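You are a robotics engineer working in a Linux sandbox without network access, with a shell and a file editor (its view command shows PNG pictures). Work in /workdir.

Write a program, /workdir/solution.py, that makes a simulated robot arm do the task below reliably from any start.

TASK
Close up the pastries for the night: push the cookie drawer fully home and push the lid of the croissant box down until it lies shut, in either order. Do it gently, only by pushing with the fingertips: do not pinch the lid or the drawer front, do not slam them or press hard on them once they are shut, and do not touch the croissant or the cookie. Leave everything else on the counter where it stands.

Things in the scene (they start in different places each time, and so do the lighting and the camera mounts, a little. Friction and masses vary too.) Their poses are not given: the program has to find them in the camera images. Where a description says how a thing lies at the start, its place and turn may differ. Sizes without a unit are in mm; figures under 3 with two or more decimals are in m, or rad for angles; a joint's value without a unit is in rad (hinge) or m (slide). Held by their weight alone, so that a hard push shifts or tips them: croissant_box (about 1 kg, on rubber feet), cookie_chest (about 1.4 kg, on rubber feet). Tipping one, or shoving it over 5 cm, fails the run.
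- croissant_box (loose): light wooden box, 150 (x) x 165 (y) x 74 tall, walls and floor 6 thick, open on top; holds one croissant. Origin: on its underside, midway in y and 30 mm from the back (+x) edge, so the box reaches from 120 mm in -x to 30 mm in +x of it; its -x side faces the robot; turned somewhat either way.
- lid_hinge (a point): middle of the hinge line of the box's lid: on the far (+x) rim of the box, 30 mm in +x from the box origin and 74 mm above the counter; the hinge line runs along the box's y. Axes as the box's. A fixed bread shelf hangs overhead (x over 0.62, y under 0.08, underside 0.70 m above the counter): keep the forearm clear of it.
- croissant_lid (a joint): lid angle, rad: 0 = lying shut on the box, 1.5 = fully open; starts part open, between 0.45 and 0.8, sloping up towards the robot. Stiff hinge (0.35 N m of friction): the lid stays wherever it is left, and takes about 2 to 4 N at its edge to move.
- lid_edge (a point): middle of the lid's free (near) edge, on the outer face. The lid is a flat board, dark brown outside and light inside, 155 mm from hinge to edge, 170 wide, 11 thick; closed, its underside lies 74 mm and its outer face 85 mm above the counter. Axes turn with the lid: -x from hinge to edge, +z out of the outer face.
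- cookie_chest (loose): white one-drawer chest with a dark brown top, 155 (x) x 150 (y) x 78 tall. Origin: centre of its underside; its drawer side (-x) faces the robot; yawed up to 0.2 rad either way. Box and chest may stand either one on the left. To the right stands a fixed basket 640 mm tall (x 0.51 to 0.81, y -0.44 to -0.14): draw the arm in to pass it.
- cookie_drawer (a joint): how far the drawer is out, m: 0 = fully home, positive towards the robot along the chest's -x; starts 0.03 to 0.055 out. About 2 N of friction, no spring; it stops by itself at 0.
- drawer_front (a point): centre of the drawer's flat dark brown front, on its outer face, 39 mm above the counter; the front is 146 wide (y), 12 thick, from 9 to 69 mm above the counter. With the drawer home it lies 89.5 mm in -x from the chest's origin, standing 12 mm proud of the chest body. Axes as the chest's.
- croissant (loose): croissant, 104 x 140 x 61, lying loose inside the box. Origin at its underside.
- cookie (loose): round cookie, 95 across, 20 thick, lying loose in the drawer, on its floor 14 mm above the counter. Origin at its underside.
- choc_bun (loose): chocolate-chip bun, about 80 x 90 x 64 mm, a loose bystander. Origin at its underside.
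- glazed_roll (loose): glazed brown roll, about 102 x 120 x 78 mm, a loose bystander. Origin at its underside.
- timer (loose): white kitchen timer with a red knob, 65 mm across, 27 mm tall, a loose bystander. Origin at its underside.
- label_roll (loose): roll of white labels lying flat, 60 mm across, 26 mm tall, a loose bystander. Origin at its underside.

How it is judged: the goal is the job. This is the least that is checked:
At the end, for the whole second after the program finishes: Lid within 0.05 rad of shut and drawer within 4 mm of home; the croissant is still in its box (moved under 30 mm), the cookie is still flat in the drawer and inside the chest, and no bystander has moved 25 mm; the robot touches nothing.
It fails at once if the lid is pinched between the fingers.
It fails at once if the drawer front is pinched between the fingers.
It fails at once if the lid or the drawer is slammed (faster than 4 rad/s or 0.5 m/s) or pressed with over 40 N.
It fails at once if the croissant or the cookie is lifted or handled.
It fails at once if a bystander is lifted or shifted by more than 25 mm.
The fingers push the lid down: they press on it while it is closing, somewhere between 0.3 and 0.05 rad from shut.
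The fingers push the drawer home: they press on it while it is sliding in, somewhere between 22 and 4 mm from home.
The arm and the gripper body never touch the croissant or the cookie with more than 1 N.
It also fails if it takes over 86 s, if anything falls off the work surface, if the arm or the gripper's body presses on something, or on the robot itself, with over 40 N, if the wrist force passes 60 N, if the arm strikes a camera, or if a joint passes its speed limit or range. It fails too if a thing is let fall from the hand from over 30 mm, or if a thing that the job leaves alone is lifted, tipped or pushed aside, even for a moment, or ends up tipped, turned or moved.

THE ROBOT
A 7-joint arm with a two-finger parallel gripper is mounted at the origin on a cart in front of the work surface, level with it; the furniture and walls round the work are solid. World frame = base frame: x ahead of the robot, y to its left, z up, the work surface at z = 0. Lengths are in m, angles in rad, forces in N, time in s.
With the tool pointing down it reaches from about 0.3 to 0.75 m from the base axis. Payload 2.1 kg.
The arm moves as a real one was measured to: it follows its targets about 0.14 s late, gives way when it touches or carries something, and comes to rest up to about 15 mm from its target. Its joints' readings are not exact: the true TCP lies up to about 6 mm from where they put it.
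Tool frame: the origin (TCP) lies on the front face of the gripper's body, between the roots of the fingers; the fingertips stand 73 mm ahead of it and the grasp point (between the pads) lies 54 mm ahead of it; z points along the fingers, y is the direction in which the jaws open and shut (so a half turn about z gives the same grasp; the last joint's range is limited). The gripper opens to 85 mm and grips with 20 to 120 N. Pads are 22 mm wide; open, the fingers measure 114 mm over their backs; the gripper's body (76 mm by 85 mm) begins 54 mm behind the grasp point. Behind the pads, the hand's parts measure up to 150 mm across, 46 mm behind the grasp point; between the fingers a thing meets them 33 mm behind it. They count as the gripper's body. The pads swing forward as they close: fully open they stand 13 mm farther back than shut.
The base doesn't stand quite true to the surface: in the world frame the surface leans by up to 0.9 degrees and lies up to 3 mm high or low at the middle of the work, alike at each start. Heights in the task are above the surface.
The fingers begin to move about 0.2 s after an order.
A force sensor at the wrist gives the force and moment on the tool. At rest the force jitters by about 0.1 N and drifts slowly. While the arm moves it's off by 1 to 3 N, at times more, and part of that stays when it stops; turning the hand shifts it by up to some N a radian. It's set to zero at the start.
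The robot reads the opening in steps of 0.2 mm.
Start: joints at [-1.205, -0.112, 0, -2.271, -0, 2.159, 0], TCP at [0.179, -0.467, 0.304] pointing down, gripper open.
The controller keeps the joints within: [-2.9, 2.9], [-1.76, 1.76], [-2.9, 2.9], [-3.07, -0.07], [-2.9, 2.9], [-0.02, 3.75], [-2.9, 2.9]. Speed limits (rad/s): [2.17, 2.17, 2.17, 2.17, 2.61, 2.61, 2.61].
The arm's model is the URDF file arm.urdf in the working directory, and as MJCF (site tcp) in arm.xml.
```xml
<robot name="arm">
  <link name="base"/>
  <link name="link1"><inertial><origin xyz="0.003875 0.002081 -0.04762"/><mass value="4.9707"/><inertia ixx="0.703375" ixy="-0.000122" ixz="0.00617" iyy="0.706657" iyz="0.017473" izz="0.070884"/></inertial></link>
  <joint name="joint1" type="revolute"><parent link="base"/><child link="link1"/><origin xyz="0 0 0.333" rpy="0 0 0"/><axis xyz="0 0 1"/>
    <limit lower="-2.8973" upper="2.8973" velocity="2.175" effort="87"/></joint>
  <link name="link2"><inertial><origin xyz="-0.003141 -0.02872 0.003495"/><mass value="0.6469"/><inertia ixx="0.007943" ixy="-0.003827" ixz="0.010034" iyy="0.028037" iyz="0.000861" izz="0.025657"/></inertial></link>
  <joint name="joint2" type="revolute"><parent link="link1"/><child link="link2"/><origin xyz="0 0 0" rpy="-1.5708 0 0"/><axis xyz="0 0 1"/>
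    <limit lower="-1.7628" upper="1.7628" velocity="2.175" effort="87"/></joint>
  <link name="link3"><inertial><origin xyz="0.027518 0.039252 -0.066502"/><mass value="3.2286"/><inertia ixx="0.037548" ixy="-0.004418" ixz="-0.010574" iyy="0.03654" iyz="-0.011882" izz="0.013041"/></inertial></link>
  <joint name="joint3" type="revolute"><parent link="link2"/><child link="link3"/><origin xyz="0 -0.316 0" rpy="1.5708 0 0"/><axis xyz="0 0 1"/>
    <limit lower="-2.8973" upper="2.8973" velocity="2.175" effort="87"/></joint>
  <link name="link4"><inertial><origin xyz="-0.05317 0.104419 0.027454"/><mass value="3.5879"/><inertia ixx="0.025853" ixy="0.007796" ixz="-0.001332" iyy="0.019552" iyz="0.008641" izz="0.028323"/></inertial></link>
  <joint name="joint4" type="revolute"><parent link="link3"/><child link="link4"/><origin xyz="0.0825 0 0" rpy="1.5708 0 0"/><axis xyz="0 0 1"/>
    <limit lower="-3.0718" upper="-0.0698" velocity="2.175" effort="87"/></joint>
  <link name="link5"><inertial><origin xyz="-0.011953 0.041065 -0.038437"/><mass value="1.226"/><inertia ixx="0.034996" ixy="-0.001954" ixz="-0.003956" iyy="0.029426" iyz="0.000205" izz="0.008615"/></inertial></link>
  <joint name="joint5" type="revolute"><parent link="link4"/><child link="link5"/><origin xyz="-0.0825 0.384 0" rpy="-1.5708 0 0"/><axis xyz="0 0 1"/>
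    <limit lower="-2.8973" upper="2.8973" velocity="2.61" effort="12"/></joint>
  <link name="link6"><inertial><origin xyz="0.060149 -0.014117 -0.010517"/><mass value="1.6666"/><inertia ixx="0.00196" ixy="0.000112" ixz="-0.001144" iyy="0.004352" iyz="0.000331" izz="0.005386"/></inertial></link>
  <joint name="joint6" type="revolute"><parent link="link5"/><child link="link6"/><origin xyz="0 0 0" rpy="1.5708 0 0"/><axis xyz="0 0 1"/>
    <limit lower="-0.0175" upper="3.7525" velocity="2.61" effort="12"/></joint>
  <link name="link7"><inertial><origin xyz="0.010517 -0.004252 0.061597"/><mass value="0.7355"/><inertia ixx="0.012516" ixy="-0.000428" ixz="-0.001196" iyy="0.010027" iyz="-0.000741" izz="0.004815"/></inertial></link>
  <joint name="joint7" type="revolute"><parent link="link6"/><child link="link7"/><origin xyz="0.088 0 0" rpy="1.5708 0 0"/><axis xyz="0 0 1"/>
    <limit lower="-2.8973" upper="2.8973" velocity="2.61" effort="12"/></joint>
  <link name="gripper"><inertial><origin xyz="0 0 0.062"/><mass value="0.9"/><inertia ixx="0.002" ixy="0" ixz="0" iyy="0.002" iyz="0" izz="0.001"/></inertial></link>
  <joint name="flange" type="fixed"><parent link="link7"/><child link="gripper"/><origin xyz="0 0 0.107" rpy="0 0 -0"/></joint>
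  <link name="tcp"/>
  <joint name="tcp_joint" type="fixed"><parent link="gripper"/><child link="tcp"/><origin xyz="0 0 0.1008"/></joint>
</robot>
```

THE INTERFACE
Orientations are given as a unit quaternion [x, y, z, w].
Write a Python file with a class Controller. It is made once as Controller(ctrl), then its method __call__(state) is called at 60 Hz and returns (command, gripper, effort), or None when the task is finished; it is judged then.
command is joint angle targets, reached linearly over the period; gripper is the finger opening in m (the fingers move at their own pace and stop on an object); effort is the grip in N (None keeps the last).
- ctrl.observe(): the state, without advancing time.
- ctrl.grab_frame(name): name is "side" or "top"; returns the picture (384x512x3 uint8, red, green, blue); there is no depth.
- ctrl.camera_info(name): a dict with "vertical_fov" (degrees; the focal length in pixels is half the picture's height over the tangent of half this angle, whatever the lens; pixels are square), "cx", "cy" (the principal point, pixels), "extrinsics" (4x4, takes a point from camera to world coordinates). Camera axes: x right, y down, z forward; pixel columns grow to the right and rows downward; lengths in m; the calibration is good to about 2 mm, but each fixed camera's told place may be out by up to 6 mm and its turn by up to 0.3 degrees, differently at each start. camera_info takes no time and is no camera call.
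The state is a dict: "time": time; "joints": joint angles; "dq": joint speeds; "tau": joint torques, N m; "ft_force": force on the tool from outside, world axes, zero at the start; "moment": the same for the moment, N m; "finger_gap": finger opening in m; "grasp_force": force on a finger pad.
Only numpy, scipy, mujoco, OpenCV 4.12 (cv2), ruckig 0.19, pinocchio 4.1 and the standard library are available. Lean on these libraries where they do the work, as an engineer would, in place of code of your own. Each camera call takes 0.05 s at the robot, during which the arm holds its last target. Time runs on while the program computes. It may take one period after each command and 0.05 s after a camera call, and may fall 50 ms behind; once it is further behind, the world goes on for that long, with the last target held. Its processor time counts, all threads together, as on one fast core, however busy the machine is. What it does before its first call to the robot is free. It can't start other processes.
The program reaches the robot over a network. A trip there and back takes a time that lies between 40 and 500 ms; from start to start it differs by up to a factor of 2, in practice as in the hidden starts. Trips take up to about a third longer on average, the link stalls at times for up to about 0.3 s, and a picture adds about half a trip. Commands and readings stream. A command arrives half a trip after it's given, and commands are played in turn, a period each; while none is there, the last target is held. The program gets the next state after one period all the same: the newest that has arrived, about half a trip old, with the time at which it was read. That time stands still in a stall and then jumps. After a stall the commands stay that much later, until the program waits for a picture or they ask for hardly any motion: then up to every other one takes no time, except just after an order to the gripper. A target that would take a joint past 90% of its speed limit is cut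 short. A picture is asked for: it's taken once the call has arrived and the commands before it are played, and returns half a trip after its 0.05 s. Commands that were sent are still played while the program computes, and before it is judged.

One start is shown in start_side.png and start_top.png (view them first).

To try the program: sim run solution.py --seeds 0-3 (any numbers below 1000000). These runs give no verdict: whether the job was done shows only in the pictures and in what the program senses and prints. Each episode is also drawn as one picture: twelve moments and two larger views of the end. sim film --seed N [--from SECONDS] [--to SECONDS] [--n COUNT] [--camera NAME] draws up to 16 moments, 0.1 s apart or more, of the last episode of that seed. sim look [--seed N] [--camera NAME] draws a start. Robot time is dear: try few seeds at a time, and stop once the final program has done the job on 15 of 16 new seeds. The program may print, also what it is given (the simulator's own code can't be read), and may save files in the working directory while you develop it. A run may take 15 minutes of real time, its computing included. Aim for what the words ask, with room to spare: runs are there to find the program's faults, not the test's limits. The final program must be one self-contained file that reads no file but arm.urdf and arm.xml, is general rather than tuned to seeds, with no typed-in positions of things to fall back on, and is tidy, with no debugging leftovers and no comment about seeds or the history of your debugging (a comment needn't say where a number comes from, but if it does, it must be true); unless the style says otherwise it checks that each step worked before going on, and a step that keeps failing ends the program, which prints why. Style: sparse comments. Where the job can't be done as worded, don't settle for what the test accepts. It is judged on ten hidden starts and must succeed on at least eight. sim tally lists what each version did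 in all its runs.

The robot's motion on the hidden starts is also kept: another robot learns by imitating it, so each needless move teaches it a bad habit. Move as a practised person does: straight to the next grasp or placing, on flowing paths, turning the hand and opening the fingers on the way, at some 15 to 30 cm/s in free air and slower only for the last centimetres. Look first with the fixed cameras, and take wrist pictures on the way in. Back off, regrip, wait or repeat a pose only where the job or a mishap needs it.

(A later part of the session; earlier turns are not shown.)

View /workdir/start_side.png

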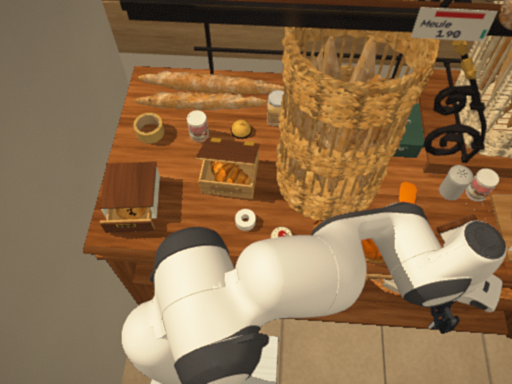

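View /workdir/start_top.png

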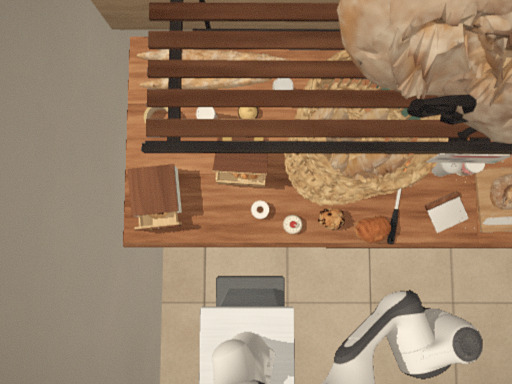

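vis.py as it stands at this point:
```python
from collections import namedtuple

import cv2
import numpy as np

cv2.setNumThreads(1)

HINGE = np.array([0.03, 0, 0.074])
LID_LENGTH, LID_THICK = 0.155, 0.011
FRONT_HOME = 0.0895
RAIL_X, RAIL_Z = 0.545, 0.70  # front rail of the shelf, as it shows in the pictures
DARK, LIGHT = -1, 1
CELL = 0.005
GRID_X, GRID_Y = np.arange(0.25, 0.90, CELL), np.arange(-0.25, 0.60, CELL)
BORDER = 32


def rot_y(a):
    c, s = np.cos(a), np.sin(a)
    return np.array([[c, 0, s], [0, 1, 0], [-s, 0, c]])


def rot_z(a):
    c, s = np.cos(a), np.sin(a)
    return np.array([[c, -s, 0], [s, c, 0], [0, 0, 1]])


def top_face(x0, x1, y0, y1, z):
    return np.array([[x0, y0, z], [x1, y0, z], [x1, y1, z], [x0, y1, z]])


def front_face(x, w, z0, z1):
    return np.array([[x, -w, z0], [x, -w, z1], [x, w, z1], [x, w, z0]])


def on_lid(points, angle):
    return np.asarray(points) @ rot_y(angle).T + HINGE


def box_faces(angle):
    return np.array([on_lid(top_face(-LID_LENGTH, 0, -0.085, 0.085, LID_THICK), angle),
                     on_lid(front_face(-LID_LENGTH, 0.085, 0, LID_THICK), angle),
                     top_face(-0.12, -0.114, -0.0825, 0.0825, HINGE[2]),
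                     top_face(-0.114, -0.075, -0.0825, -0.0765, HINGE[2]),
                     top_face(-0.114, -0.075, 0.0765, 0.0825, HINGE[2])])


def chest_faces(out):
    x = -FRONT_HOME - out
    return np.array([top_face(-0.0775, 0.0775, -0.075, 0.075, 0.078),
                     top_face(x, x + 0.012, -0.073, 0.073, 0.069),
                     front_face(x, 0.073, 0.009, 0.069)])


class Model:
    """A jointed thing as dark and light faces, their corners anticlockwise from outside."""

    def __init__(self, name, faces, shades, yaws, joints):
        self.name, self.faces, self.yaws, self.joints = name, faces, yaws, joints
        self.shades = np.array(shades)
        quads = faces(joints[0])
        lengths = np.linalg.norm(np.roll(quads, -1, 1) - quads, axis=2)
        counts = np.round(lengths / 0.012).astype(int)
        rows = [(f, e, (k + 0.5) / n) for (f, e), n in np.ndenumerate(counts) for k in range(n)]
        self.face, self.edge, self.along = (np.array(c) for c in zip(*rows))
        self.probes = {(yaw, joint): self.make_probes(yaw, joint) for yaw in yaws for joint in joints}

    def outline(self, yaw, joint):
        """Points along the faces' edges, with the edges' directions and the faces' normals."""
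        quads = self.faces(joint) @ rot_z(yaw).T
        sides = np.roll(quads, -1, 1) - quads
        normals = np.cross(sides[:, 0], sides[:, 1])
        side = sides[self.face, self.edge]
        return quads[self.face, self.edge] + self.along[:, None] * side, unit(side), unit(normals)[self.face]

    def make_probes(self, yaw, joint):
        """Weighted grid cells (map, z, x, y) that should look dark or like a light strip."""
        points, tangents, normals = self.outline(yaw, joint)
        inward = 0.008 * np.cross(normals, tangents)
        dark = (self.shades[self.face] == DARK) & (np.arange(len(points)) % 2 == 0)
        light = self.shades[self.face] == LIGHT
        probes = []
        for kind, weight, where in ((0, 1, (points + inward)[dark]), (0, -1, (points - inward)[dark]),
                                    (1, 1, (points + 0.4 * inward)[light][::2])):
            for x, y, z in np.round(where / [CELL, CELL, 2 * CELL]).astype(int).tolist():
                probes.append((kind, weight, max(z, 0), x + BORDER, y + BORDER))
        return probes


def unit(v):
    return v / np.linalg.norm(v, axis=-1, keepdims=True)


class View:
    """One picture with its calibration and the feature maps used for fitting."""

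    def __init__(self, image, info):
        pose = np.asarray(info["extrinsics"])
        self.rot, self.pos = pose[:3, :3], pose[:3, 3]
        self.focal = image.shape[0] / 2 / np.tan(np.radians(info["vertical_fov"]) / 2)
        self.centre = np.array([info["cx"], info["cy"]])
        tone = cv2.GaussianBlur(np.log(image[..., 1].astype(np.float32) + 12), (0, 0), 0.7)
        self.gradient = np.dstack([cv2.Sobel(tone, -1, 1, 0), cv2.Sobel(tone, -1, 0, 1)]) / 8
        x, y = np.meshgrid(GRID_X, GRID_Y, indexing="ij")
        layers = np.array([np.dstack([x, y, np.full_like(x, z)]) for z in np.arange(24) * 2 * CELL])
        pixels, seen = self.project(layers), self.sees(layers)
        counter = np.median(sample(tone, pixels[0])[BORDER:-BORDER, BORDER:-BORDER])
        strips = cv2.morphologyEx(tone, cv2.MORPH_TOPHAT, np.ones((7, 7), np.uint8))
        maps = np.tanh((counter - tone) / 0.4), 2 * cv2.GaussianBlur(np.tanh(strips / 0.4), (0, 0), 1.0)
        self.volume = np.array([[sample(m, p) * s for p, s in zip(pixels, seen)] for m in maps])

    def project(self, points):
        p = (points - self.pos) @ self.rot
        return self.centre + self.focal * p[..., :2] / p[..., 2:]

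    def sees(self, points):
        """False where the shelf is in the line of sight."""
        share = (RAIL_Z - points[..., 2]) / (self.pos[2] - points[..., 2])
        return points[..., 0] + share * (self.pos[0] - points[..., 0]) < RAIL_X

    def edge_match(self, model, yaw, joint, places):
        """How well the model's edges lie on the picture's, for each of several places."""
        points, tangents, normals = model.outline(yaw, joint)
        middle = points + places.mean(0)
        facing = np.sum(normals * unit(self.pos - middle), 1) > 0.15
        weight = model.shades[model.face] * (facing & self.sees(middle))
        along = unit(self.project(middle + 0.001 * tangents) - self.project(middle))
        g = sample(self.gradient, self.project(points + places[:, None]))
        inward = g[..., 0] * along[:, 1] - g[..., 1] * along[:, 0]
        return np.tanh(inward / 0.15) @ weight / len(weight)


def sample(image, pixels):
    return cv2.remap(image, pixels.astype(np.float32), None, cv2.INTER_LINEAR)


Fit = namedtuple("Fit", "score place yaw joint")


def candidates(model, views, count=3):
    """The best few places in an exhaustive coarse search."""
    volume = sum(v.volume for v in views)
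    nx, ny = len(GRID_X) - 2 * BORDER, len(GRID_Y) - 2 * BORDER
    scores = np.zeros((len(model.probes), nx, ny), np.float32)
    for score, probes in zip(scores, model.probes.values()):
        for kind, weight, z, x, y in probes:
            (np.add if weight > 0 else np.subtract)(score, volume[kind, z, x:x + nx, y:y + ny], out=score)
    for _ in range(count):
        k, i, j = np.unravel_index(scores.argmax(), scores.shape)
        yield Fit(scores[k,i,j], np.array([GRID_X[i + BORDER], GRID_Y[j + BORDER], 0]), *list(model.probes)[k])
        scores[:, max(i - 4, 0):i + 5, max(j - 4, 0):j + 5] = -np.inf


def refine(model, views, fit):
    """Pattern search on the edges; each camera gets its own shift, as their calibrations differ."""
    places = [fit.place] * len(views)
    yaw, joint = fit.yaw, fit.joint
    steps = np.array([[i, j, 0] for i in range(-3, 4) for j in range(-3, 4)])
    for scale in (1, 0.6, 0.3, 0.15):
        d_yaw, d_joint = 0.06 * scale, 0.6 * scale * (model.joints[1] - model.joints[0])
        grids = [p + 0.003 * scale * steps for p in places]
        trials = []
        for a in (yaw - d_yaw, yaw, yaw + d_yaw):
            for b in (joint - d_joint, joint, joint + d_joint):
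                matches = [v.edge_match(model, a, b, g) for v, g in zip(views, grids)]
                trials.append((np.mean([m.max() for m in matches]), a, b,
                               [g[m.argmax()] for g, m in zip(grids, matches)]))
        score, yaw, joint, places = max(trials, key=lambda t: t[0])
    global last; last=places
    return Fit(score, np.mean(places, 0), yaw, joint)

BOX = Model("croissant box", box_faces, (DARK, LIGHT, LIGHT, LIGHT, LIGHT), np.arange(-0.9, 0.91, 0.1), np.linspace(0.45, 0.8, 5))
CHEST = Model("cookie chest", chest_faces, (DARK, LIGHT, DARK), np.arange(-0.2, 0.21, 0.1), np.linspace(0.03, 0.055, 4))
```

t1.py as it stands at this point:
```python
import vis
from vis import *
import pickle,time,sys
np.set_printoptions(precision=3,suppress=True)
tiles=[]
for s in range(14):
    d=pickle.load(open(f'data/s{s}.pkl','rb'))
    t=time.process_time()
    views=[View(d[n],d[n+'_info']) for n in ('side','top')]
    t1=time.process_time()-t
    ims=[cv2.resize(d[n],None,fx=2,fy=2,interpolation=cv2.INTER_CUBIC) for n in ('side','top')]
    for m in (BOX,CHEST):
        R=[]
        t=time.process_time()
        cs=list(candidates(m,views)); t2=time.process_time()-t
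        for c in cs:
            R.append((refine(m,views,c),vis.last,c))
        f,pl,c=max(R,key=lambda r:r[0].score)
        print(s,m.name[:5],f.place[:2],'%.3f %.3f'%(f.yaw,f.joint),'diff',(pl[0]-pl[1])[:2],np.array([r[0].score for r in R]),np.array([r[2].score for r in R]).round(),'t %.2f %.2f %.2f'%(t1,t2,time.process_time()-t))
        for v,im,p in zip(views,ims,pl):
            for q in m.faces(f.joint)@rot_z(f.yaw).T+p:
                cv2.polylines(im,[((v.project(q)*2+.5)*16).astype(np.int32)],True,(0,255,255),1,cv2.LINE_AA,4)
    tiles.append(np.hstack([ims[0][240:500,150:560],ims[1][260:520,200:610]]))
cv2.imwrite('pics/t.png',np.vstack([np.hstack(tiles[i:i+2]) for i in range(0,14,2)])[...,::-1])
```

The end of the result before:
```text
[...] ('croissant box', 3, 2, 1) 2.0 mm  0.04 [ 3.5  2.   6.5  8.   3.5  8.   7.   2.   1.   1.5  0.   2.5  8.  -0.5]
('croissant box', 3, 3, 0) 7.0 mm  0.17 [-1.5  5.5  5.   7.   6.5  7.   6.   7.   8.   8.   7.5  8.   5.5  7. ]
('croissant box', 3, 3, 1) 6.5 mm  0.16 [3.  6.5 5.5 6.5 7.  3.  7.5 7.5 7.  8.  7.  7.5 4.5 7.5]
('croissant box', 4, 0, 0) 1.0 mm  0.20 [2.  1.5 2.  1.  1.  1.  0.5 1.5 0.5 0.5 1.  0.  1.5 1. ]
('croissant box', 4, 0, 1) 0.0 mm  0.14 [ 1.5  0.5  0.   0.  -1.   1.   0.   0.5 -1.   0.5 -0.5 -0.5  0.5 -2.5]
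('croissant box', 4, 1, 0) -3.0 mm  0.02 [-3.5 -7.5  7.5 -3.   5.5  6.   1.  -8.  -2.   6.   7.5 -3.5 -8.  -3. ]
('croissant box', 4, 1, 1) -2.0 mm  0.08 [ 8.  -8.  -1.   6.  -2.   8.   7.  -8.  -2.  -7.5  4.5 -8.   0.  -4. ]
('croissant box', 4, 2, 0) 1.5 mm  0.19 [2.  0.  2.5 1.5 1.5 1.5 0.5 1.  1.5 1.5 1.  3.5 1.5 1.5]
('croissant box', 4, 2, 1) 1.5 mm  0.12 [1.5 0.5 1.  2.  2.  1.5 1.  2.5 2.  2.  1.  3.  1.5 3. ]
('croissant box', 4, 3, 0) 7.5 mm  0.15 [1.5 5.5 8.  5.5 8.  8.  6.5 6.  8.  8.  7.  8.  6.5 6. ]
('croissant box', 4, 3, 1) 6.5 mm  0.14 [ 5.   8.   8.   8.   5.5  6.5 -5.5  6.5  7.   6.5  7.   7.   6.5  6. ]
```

```bash
cd /workdir; python - <<'E'
v=open('vis.py').read()
v=v.replace("top_face(-0.0775, 0.0775, -0.075, 0.075, 0.078)","top_face(-0.0805, 0.0805, -0.078, 0.078, 0.078)")
v=v.replace("top_face(x, x + 0.012,","top_face(x + 0.001, x + 0.012,")
v=v.replace("""        x, y = np.meshgrid(GRID_X, GRID_Y, indexing="ij")
        layers = np.array([np.dstack([x, y, np.full_like(x, z)]) for z in np.arange(24) * 2 * CELL])
        pixels, seen = self.project(layers), self.sees(layers)
        counter = np.median(sample(tone, pixels[0])[BORDER:-BORDER, BORDER:-BORDER])
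""","""        counter = np.median(self.layer(tone, 0)[BORDER:-BORDER, BORDER:-BORDER])
""")
v=v.replace("""        self.volume = np.array([[sample(m, p) * s for p, s in zip(pixels, seen)] for m in maps])
""","""        self.volume = np.array([[self.layer(m, z) for z in GRID_Z] for m in maps])

    def layer(self, image, z):
        \"\"\"The picture laid on the search grid at height z, blank behind the shelf.\"\"\"
        lens = np.array([[self.focal, 0, self.centre[0]], [0, self.focal, self.centre[1]], [0, 0, 1]])
        grid = np.column_stack([[0, CELL, 0], [CELL, 0, 0], [GRID_X[0], GRID_Y[0], z] - self.pos])
        layer = cv2.warpPerspective(image, lens @ self.rot.T @ grid, (len(GRID_Y), len(GRID_X)),
                                    flags=cv2.INTER_LINEAR | cv2.WARP_INVERSE_MAP)
        return layer * self.sees(GRID_X, z)[:, None]
""")
v=v.replace("""def sees(self, points):""","def sees(self, x, z):").replace("""        share = (RAIL_Z - points[..., 2]) / (self.pos[2] - points[..., 2])
        return points[..., 0] + share * (self.pos[0] - points[..., 0]) < RAIL_X""","""        return x + (self.pos[0] - x) * (RAIL_Z - z) / (self.pos[2] - z) < RAIL_X""")
v=v.replace("self.sees(middle)","self.sees(middle[:, 0], middle[:, 2])")
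v=v.replace("BORDER = 32","GRID_Z = np.arange(0, 0.25, 2 * CELL)\nBORDER = 32")
open('vis.py','w').write(v)
E
OPENBLAS_NUM_THREADS=1 python t1.py
```

```text
0 crois [0.602 0.019] -0.367 0.797 diff [-0.015  0.003] [0.418 0.483 0.36 ] [89. 72. 68.] t 0.14 0.05 0.24
0 cooki [0.57 0.33] 0.082 0.047 diff [-0.013  0.   ] [0.61  0.422 0.379] [62. 43. 40.] t 0.14 0.01 0.16
1 crois [0.584 0.311] 0.300 0.442 diff [ 0.004 -0.012] [0.674 0.407 0.489] [102.  69.  69.] t 0.09 0.10 0.45
1 cooki [0.586 0.036] -0.042 0.047 diff [ 0.003 -0.013] [0.572 0.42  0.485] [63. 42. 40.] t 0.09 0.03 0.41
2 crois [0.617 0.043] -0.051 0.662 diff [0.001 0.007] [0.659 0.401 0.392] [110.  83.  81.] t 0.12 0.11 0.54
2 cooki [0.508 0.28 ] -0.182 0.044 diff [0.001 0.006] [0.518 0.321 0.235] [59. 47. 46.] t 0.12 0.02 0.31
3 crois [0.637 0.047] 0.142 0.701 diff [0.001 0.002] [0.636 0.493 0.376] [98. 73. 63.] t 0.07 0.07 0.39
3 cooki [0.545 0.297] -0.027 0.051 diff [0.003 0.001] [0.493 0.323 0.413] [61. 42. 42.] t 0.07 0.02 0.29
4 crois [0.647 0.037] 0.018 0.625 diff [ 0.001 -0.   ] [0.617 0.373 0.44 ] [104.  72.  67.] t 0.09 0.11 0.41
4 cooki [0.539 0.297] -0.133 0.051 diff [-0.    -0.001] [0.475 0.281 0.283] [57. 48. 47.] t 0.09 0.02 0.27
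5 crois [0.615 0.293] -0.149 0.784 diff [0.    0.004] [0.691 0.466 0.405] [105.  78.  76.] t 0.11 0.09 0.41
5 cooki [0.667 0.023] -0.182 0.042 diff [0.    0.001] [0.514 0.303 0.295] [73. 49. 46.] t 0.11 0.02 0.33
6 crois [0.618 0.04 ] -0.082 0.474 diff [0.007 0.006] [0.499 0.426 0.145] [83. 72. 58.] t 0.09 0.09 0.42
6 cooki [0.517 0.238] -0.069 0.030 diff [0.006 0.007] [0.502 0.38  0.389] [60. 46. 46.] t 0.09 0.02 0.34
7 crois [0.572 0.314] 0.073 0.596 diff [-0.003  0.004] [0.578 0.411 0.372] [89. 68. 64.] t 0.11 0.07 0.24
7 cooki [0.626 0.119] 0.133 0.034 diff [-0.005  0.003] [0.497 0.275 0.295] [68. 43. 39.] t 0.11 0.01 0.15
8 crois [ 0.67  -0.015] 0.149 0.606 diff [-0.    -0.006] [0.628 0.396 0.348] [101.  76.  71.] t 0.05 0.04 0.21
8 cooki [0.509 0.237] -0.051 0.035 diff [-0.002 -0.007] [0.492 0.325 0.307] [58. 54. 49.] t 0.05 0.01 0.16
9 crois [0.603 0.333] 0.173 0.558 diff [-0.013  0.004] [0.485 0.324 0.264] [74. 62. 59.] t 0.05 0.04 0.21
9 cooki [0.663 0.026] 0.173 0.039 diff [-0.014  0.006] [0.508 0.408 0.436] [59. 41. 39.] t 0.05 0.01 0.16
10 crois [ 0.685 -0.017] -0.009 0.773 diff [-0.002  0.006] [0.58  0.364 0.394] [78. 58. 55.] t 0.05 0.04 0.20
10 cooki [0.543 0.207] 0.133 0.049 diff [-0.002  0.006] [0.538 0.33  0.228] [59. 38. 35.] t 0.05 0.01 0.15
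11 crois [0.605 0.018] -0.651 0.656 diff [0.015 0.005] [0.574 0.433 0.332] [72. 60. 57.] t 0.05 0.04 0.20
11 cooki [0.513 0.305] -0.151 0.037 diff [0.013 0.006] [0.547 0.309 0.441] [53. 37. 33.] t 0.05 0.01 0.15
12 crois [0.609 0.306] -0.267 0.736 diff [-0.006  0.   ] [0.644 0.441 0.418] [95. 80. 66.] t 0.05 0.04 0.20
12 cooki [0.621 0.104] -0.151 0.027 diff [-0.005  0.001] [0.569 0.432 0.274] [74. 59. 42.] t 0.05 0.01 0.15
13 crois [0.576 0.01 ] 0.251 0.649 diff [-0.009 -0.001] [0.55  0.383 0.363] [84. 67. 62.] t 0.05 0.04 0.20
13 cooki [0.566 0.232] -0.151 0.032 diff [-0.009 -0.003] [0.408 0.287 0.26 ] [50. 33. 31.] t 0.05 0.01 0.16
```

```bash
cd /workdir; python - <<'E'
v=open('vis.py').read()
i=v.index('def candidates'); 
v=v[:i]+'''def candidates(model, views, count=3):
    """The best few poses of an exhaustive coarse search."""
    volume = sum(v.volume for v in views)
    nx, ny = len(GRID_X) - 2 * BORDER, len(GRID_Y) - 2 * BORDER
    scores = np.zeros((len(model.probes), nx, ny), np.float32)
    for score, probes in zip(scores, model.probes.values()):
        for kind, weight, z, x, y in probes:
            (np.add if weight > 0 else np.subtract)(score, volume[kind, z, x:x + nx, y:y + ny], out=score)
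    for _ in range(count):
        k, i, j = np.unravel_index(scores.argmax(), scores.shape)
        place = np.array([GRID_X[i + BORDER], GRID_Y[j + BORDER], 0])
        yield Fit(0, np.array([place] * len(views)), *list(model.probes)[k])
        scores[:, max(i - 4, 0):i + 5, max(j - 4, 0):j + 5] = -np.inf


def best_near(model, views, fit, yaws, joints, step, reach):
    """Grid search on the edges. Each camera gets its own place, as their calibrations differ."""
    span = range(-reach, reach + 1)
    grids = fit.places[:, None] + step * np.array([[i, j, 0] for i in span for j in span])
    fits = []
    for yaw in yaws:
        for joint in joints:
            outline = model.outline(yaw, joint)
            matches = np.array([v.edge_match(outline, g) for v, g in zip(views, grids)])
            fits.append(Fit(matches.max(1).mean(), grids[range(len(views)), matches.argmax(1)], yaw, joint))
    return max(fits, key=lambda f: f.score)


def refine(model, views, guesses, low, high):
    joints = np.arange(low, high + model.step, model.step)
    fit = max((best_near(model, views, g, [g.yaw], joints, 0.003, 5) for g in guesses), key=lambda f: f.score)
    around = np.array([-1, 0, 1])
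    for scale in (1, 0.6, 0.3):
        fit = best_near(model, views, fit, fit.yaw + 0.05 * scale * around,
                        fit.joint + model.step * scale * around, 0.002 * scale, 3)
    return fit


def make_models():
    box = Model(box_faces, (DARK, LIGHT, LIGHT, LIGHT, LIGHT), 0.9, (0.45, 0.8), 0.03)
    chest = Model(chest_faces, (DARK, LIGHT, DARK), 0.2, (0.03, 0.055), 0.003)
    return box, chest
'''
v=v.replace('''Fit = namedtuple("Fit", "score place yaw joint")
''','''class Fit(namedtuple("Fit", "score places yaw joint")):
    def to_world(self, points):
        return np.asarray(points) @ rot_z(self.yaw).T + self.places.mean(0)
''')
v=v.replace('''name, faces, shades, yaws, joints):
        self.name, self.faces, self.yaws, self.joints = name, faces, yaws, joints
        self.shades = np.array(shades)
        quads = faces(joints[0])''','''faces, shades, max_yaw, start_range, step):
        self.faces, self.start_range, self.step = faces, start_range, step
        quads = faces(0)''')
v=v.replace('''        self.probes = {(yaw, joint): self.make_probes(yaw, joint) for yaw in yaws for joint in joints}
''','''        self.shades = np.array(shades)[self.face]
        self.probes = {(yaw, joint): self.make_probes(yaw, joint)
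                       for yaw in np.arange(-max_yaw, max_yaw + 0.01, 0.1)
                       for joint in np.linspace(*start_range, 5)}
''')
v=v.replace("with the edges' directions and the faces' normals","with the edges' directions and the faces' normals and shades")
v=v.replace("""        return quads[self.face, self.edge] + self.along[:, None] * side, unit(side), unit(normals)[self.face]""","""        points = quads[self.face, self.edge] + self.along[:, None] * side
        return points, unit(side), unit(normals)[self.face], self.shades""")
v=v.replace("points, tangents, normals = self.outline","points, tangents, normals, shades = self.outline").replace("self.shades[self.face] ==","shades ==")
v=v.replace("edge_match(self, model, yaw, joint, places)","edge_match(self, outline, places)").replace("points, tangents, normals = model.outline(yaw, joint)","points, tangents, normals, shades = outline").replace("model.shades[model.face]","shades").replace("How well the model's edges lie on the picture's","How well the outline lies on the picture's edges")
v=v.replace("""        g = sample(self.gradient, self.project(points + places[:, None]))
""","""        pixels = self.project(points + places[:, None]).astype(np.float32)
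        g = cv2.remap(self.gradient, pixels, None, cv2.INTER_LINEAR)
""").replace('''def sample(image, pixels):
    return cv2.remap(image, pixels.astype(np.float32), None, cv2.INTER_LINEAR)


''','')
open('vis.py','w').write(v)
E
cat > t1.py <<'E'
from vis import *
import pickle,time,sys
np.set_printoptions(precision=3,suppress=True)
tiles=[]
M=make_models()
for s in range(14):
    d=pickle.load(open(f'data/s{s}.pkl','rb'))
    t=time.process_time()
    views=[View(d[n],d[n+'_info']) for n in ('side','top')]
    for m in M:
        cs=list(candidates(m,views))
        f=refine(m,views,cs,*m.start_range)
        print(s,f.places.mean(0)[:2],'%.3f %.3f'%(f.yaw,f.joint),'diff',(f.places[0]-f.places[1])[:2],'%.2f t %.2f'%(f.score,time.process_time()-t))
E
OPENBLAS_NUM_THREADS=1 python t1.py
cat > mot.py <<'E'


# Motion. A pose is (x, y, z, yaw, tilt) of the closed fingertips; tilt leans the tips forward.

def tool_rotation(yaw, tilt):
    return rot_z(yaw) @ rot_y(-tilt) @ np.diag([1.0, -1.0, -1.0])


class Arm:
    def __init__(self):
        self.model = mujoco.MjModel.from_xml_path("arm.xml")
        self.data = mujoco.MjData(self.model)

    def tip(self, q):
        self.data.qpos[:] = q
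        mujoco.mj_kinematics(self.model, self.data)
        rot = self.data.site_xmat[0].reshape(3, 3).copy()
        return self.data.site_xpos[0] + TIP * rot[:, 2], rot

    def pose(self, q):
        tip, rot = self.tip(q)
        return np.r_[tip, np.arctan2(rot[0, 1], -rot[1, 1]), np.arcsin(rot[2, 0])]

    def solve(self, q, pose):
        """Joint angles near q for the pose, with the elbow drawn towards upright."""
        goal, jac = tool_rotation(*pose[3:]), np.zeros((6, 7))
        q = q.copy()
        q[2] *= 0.97
        for _ in range(3):
            tip, rot = self.tip(q)
            mujoco.mj_comPos(self.model, self.data)
            mujoco.mj_jac(self.model, self.data, jac[:3], jac[3:], tip, self.model.site_bodyid[0])
            error = np.r_[pose[:3] - tip, cv2.Rodrigues(goal @ rot.T)[0].ravel()]
            q += jac.T @ np.linalg.solve(jac @ jac.T + 1e-5 * np.eye(6), error)
        return q


def trajectory(waypoints):
    """Poses, a period apart, through (pose, speed limit on the way there, corner radius) waypoints."""
    poses, limits = [waypoints[0][0]], [0.0]
    for (a, _, _), (b, speed, radius), (c, next_speed, _) in zip(waypoints, waypoints[1:], waypoints[2:] + waypoints[-1:]):
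        before, after = distance(b - poses[-1]), distance(c - b)
        radius = min(radius, before, 0.6 * after)
        enter = b + (poses[-1] - b) * radius / max(before, 1e-9)
        leave = b + (c - b) * radius / max(after, 1e-9)
        line = np.linspace(poses[-1], enter, int((before - radius) / 0.001) + 1)[1:]
        u = np.linspace(0, 1, int(2 * radius / 0.001) + 2)[1:, None]
        bend = (1 - u) ** 2 * enter + 2 * u * (1 - u) * b + u ** 2 * leave
        poses += [*line, *bend]
        limits += [speed] * (len(line) + len(bend))
    poses, limits = np.array(poses), np.array(limits)
    keep = np.r_[True, distance(np.diff(poses, axis=0)) > 1e-6]
    poses, v = poses[keep], limits[keep]
    ds = distance(np.diff(poses, axis=0))
    heading = np.diff(poses, axis=0) / ds[:, None]
    curvature = distance(np.diff(heading, axis=0)) / ds[1:]
    v[1:-1] = np.minimum(v[1:-1], np.sqrt(ACCEL / np.maximum(curvature, 1e-6)).clip(0.03))
    v[-1] = 0
    for i in range(1, len(v)):
        v[i] = min(v[i], np.sqrt(v[i - 1] ** 2 + 2 * ACCEL * ds[i - 1]))
    for i in range(len(v) - 2, -1, -1):
        v[i] = min(v[i], np.sqrt(v[i + 1] ** 2 + 2 * ACCEL * ds[i]))
    t = np.r_[0, np.cumsum(2 * ds / (v[:-1] + v[1:]))]
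    ticks = np.arange(-0.1, t[-1] + 0.1, DT)
    timed = np.column_stack([np.interp(ticks, t, column) for column in poses.T])
    return gaussian_filter1d(timed, 2.5, axis=0, mode="nearest")


def distance(delta):
    return np.linalg.norm(delta * [1, 1, 1, 0.15, 0.15], axis=-1)
E
cat > exp.py <<'E'

class Controller:
    def __init__(self, ctrl):
        self.ctrl=ctrl; self.arm=Arm(); self.models=make_models(); self.job=self.run(); self.log=[]; self.ph=0
    def __call__(self,state):
        self.state=state
        if next(self.job,False) is False:
            import pickle
            pickle.dump((self.log,self.fits),open('/workdir/data/log_%d.pkl'%(self.fits[0].places.mean(0)[0]*1e3),'wb'))
            return None
        self.log.append(np.r_[state['time'],self.ph,self.pose,self.arm.pose(state['joints']),state['ft_force'],self.q,state['joints']])
        return self.q,0.0,20.0
    def go(self,wps,stop=None):
        self.ph+=1
        for p in trajectory([(self.pose,0,0)]+wps):
            self.pose=p; self.q=self.arm.solve(self.q,p)
            yield
            if stop and stop(): return
    def run(self):
        self.q=np.array(self.state['joints']); self.pose=self.arm.pose(self.q)
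        views=[View(self.ctrl.grab_frame(n),self.ctrl.camera_info(n)) for n in ('side','top')]
        box,chest=self.fits=[refine(m,views,candidates(m,views),*m.start_range) for m in self.models]
        print(self.fits)
        def lid(a): return box.to_world(on_lid([-0.125,0,LID_THICK],a)+[0.011,0,0])
        p=lid(box.joint); yaw=max(np.arctan2(p[1],p[0]),0)
        P=lambda p:np.r_[p,yaw,0]
        w=[(np.r_[0.34,-0.08,0.24,-0.2,0],0.3,0.12),(P(p+[0,0,0.065]),0.3,0.04),(P(p+[0,0,.01]),0.1,0.01)]
        w+=[(P(lid(a)),0.07,0.005) for a in np.linspace(box.joint-.1,0.1,5)]
        w+=[(P(lid(0)-[0,0,0.025]),0.02,0)]
        yield from self.go(w,lambda:self.state['ft_force'][2]>10)
        self.ph+=1
        for i in range(40): yield
        def D(out,z): return np.r_[chest.to_world([-FRONT_HOME-out,0,z]),chest.yaw,0.35]
        d=rot_z(chest.yaw)[:,0]
        w=[(P(lid(0)+[0,0,0.055]),0.2,0.04),(D(chest.joint+0.045,0.13),0.3,0.05),(D(chest.joint+0.045,0.047),0.2,0.03),(D(chest.joint+0.012,0.047),0.1,0),(D(0.02,0.047),0.05,0),(D(-0.02,0.047),0.015,0)]
        yield from self.go(w,lambda:self.state['ft_force']@d<-8)
        self.ph+=1
        for i in range(40): yield
        yield from self.go([(D(0.05,0.07),0.15,0)])
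        self.ph+=1
        for i in range(40): yield
        cv2.imwrite('/workdir/pics/end_%d.png'%(self.fits[0].places.mean(0)[0]*1e3),np.hstack([self.ctrl.grab_frame(n) for n in ('side','top')])[...,::-1])
E
(cat vis.py; echo "import mujoco
from scipy.ndimage import gaussian_filter1d
DT=1/60;TIP=0.073;ACCEL=0.6"; cat mot.py exp.py) > e1.py; sim run e1.py --seeds 1-2; ls pics data
```

```text
0 [0.606 0.018] -0.365 0.768 diff [-0.011  0.002] 0.59 t 0.49
0 [0.57 0.33] 0.085 0.048 diff [-0.013  0.001] 0.61 t 0.71
1 [0.584 0.311] 0.300 0.441 diff [ 0.004 -0.012] 0.67 t 0.49
1 [0.585 0.036] -0.035 0.046 diff [ 0.003 -0.013] 0.57 t 0.74
2 [0.617 0.043] -0.050 0.669 diff [0.001 0.007] 0.66 t 0.48
2 [0.508 0.28 ] -0.185 0.044 diff [0.002 0.007] 0.52 t 0.70
3 [0.638 0.047] 0.135 0.699 diff [0.001 0.002] 0.64 t 0.52
3 [0.545 0.297] -0.035 0.050 diff [0.003 0.002] 0.49 t 0.72
4 [0.647 0.037] 0.015 0.621 diff [ 0. -0.] 0.62 t 0.24
4 [0.54  0.297] -0.135 0.051 diff [-0.001 -0.001] 0.47 t 0.38
5 [0.615 0.293] -0.150 0.789 diff [0.001 0.004] 0.69 t 0.24
5 [0.667 0.023] -0.185 0.043 diff [-0.     0.001] 0.51 t 0.35
6 [0.617 0.04 ] -0.085 0.480 diff [0.006 0.006] 0.50 t 0.25
6 [0.517 0.238] -0.070 0.030 diff [0.005 0.007] 0.50 t 0.36
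7 [0.572 0.314] 0.080 0.600 diff [-0.003  0.004] 0.58 t 0.23
7 [0.626 0.119] 0.135 0.034 diff [-0.005  0.004] 0.50 t 0.36
8 [ 0.67  -0.015] 0.150 0.600 diff [-0.001 -0.006] 0.63 t 0.23
8 [0.509 0.237] -0.050 0.035 diff [-0.002 -0.007] 0.49 t 0.34
9 [0.599 0.333] 0.185 0.591 diff [-0.015  0.004] 0.56 t 0.24
9 [0.663 0.025] 0.165 0.039 diff [-0.014  0.005] 0.51 t 0.36
10 [ 0.685 -0.017] -0.015 0.768 diff [-0.002  0.007] 0.58 t 0.22
10 [0.543 0.207] 0.135 0.050 diff [-0.002  0.006] 0.54 t 0.34
11 [0.605 0.018] -0.650 0.651 diff [0.015 0.006] 0.57 t 0.24
11 [0.513 0.305] -0.150 0.037 diff [0.013 0.007] 0.55 t 0.35
12 [0.609 0.306] -0.265 0.738 diff [-0.007  0.   ] 0.65 t 0.23
12 [0.621 0.104] -0.150 0.027 diff [-0.005  0.001] 0.57 t 0.35
13 [0.576 0.01 ] 0.250 0.651 diff [-0.008 -0.002] 0.55 t 0.22
13 [0.582 0.229] -0.150 0.047 diff [-0.01  -0.003] 0.46 t 0.34
seed 1: ran (17.36 s, 0.2 s of it while the program computed)
  peaks (forces smoothed over 0.04 s; joint_speed as a share of its limit): {'wrist_N': 14.62, 'joint_speed': 0.92}
  printed:
    [Fit(score=np.float64(0.673221197480536), places=array([[0.5862, 0.3054, 0.    ],
           [0.582 , 0.3172, 0.    ]]), yaw=np.float64(0.2999999999999997), joint=np.float64(0.441)), Fit(score=np.float64(0.5716079163749626), places=array([[0.5864, 0.0292, 0.    ],
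           [0.5836, 0.042 , 0.    ]]), yaw=np.float64(-0.035), joint=np.float64(0.04590000000000002))]
seed 2: ran (16.36 s, 0.25 s of it while the program computed)
  peaks (forces smoothed over 0.04 s; joint_speed as a share of its limit): {'wrist_N': 15.84, 'joint_speed': 0.61}
  printed:
    [Fit(score=np.float64(0.6601638985960709), places=array([[0.6176, 0.046 , 0.    ],
           [0.6164, 0.0394, 0.    ]]), yaw=np.float64(-0.050000000000000225), joint=np.float64(0.6689999999999998)), Fit(score=np.float64(0.5167652180957629), places=array([[0.5086, 0.2836, 0.    ],
           [0.5074, 0.2776, 0.    ]]), yaw=np.float64(-0.185), joint=np.float64(0.044100000000000014))]
seed 1 drawn, picture: /workdir/pics/film_16_1.png
seed 2 drawn, picture: /workdir/pics/film_16_2.png
2 run
data:
log_584.pkl
log_617.pkl
s0.pkl
s1.pkl
s10.pkl
s11.pkl
s12.pkl
s13.pkl
s2.pkl
s3.pkl
s4.pkl
s5.pkl
s6.pkl
s7.pkl
s8.pkl
s9.pkl

pics:
end_584.png
end_617.png
film_16_1.png
film_16_2.png
look_1.png
m0.png
m1.png
m2.png
m3.png
t.png
```

View /workdir/pics/film_16_1.png

```bash
cd /workdir; cat > pl.py <<'E'
from vis import *
import pickle,sys
np.set_printoptions(precision=3,suppress=True,linewidth=200)
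L,f=pickle.load(open(sys.argv[1],'rb')); L=np.array(L)
print('max dq cmd',np.abs(np.diff(L[:,15:22],axis=0)).max(0)*60, np.abs(np.diff(L[:,15:22],axis=0)).argmax(0))
for i in range(0,len(L),int(sys.argv[2])):
    r=L[i]; print(i,'%.2f %d'%(r[0],r[1]),(r[2:5]*1e3).round(1),(r[7:10]*1e3).round(1),r[10:12].round(2),r[12:15].round(1))
E
python pl.py data/log_584.pkl 8
```

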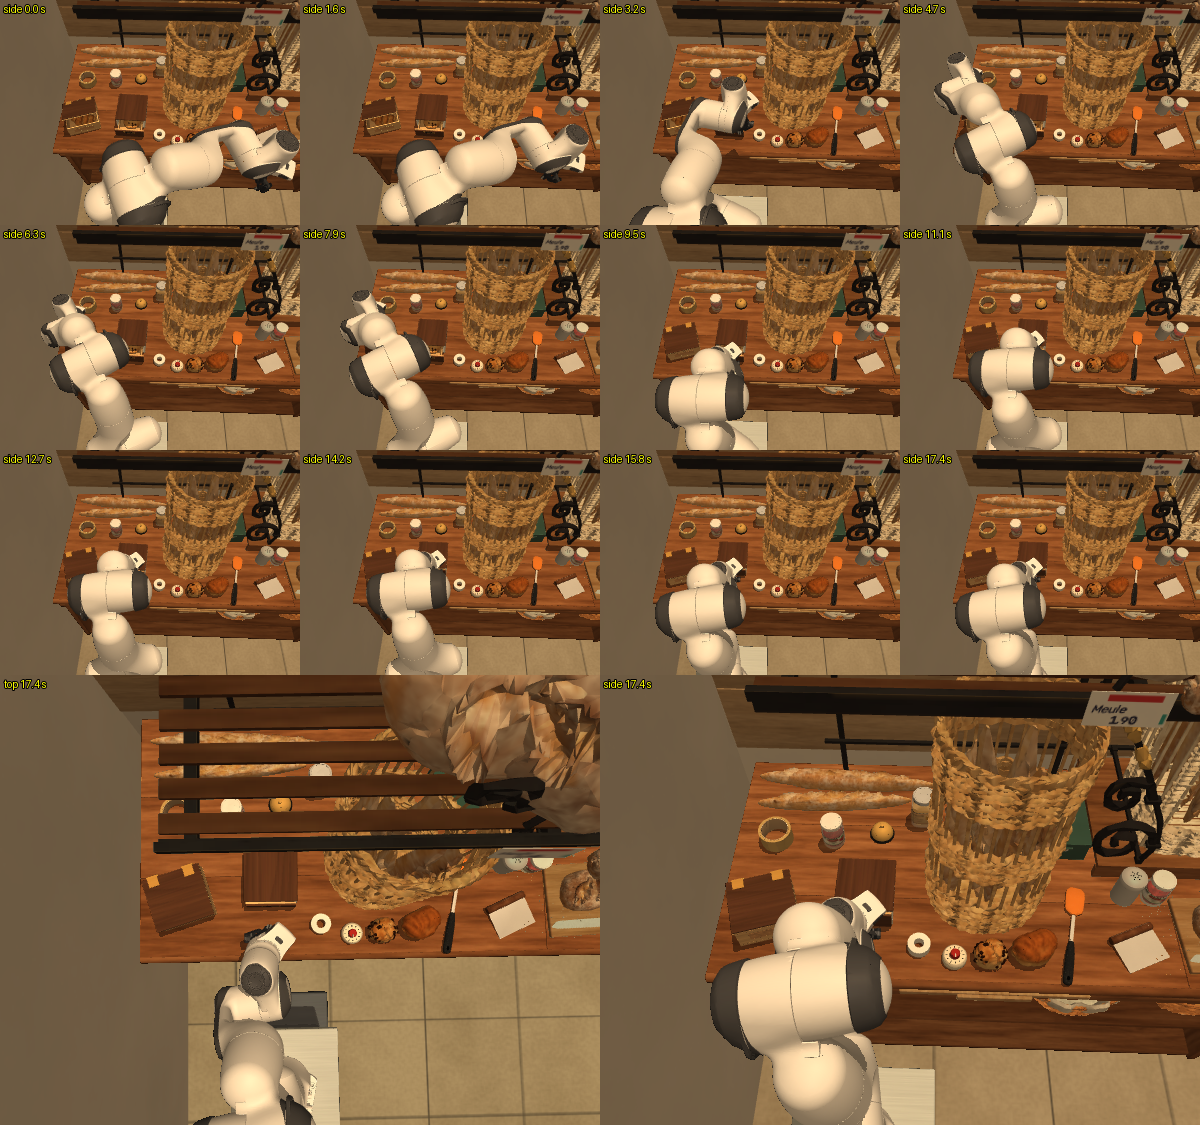

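```text
Traceback (most recent call last):
  File "/workdir/pl.py", line 4, in <module>
    L,f=pickle.load(open(sys.argv[1],'rb')); L=np.array(L)
        ~~~~~~~~~~~^^^^^^^^^^^^^^^^^^^^^^^^
ModuleNotFoundError: No module named 'program'
```

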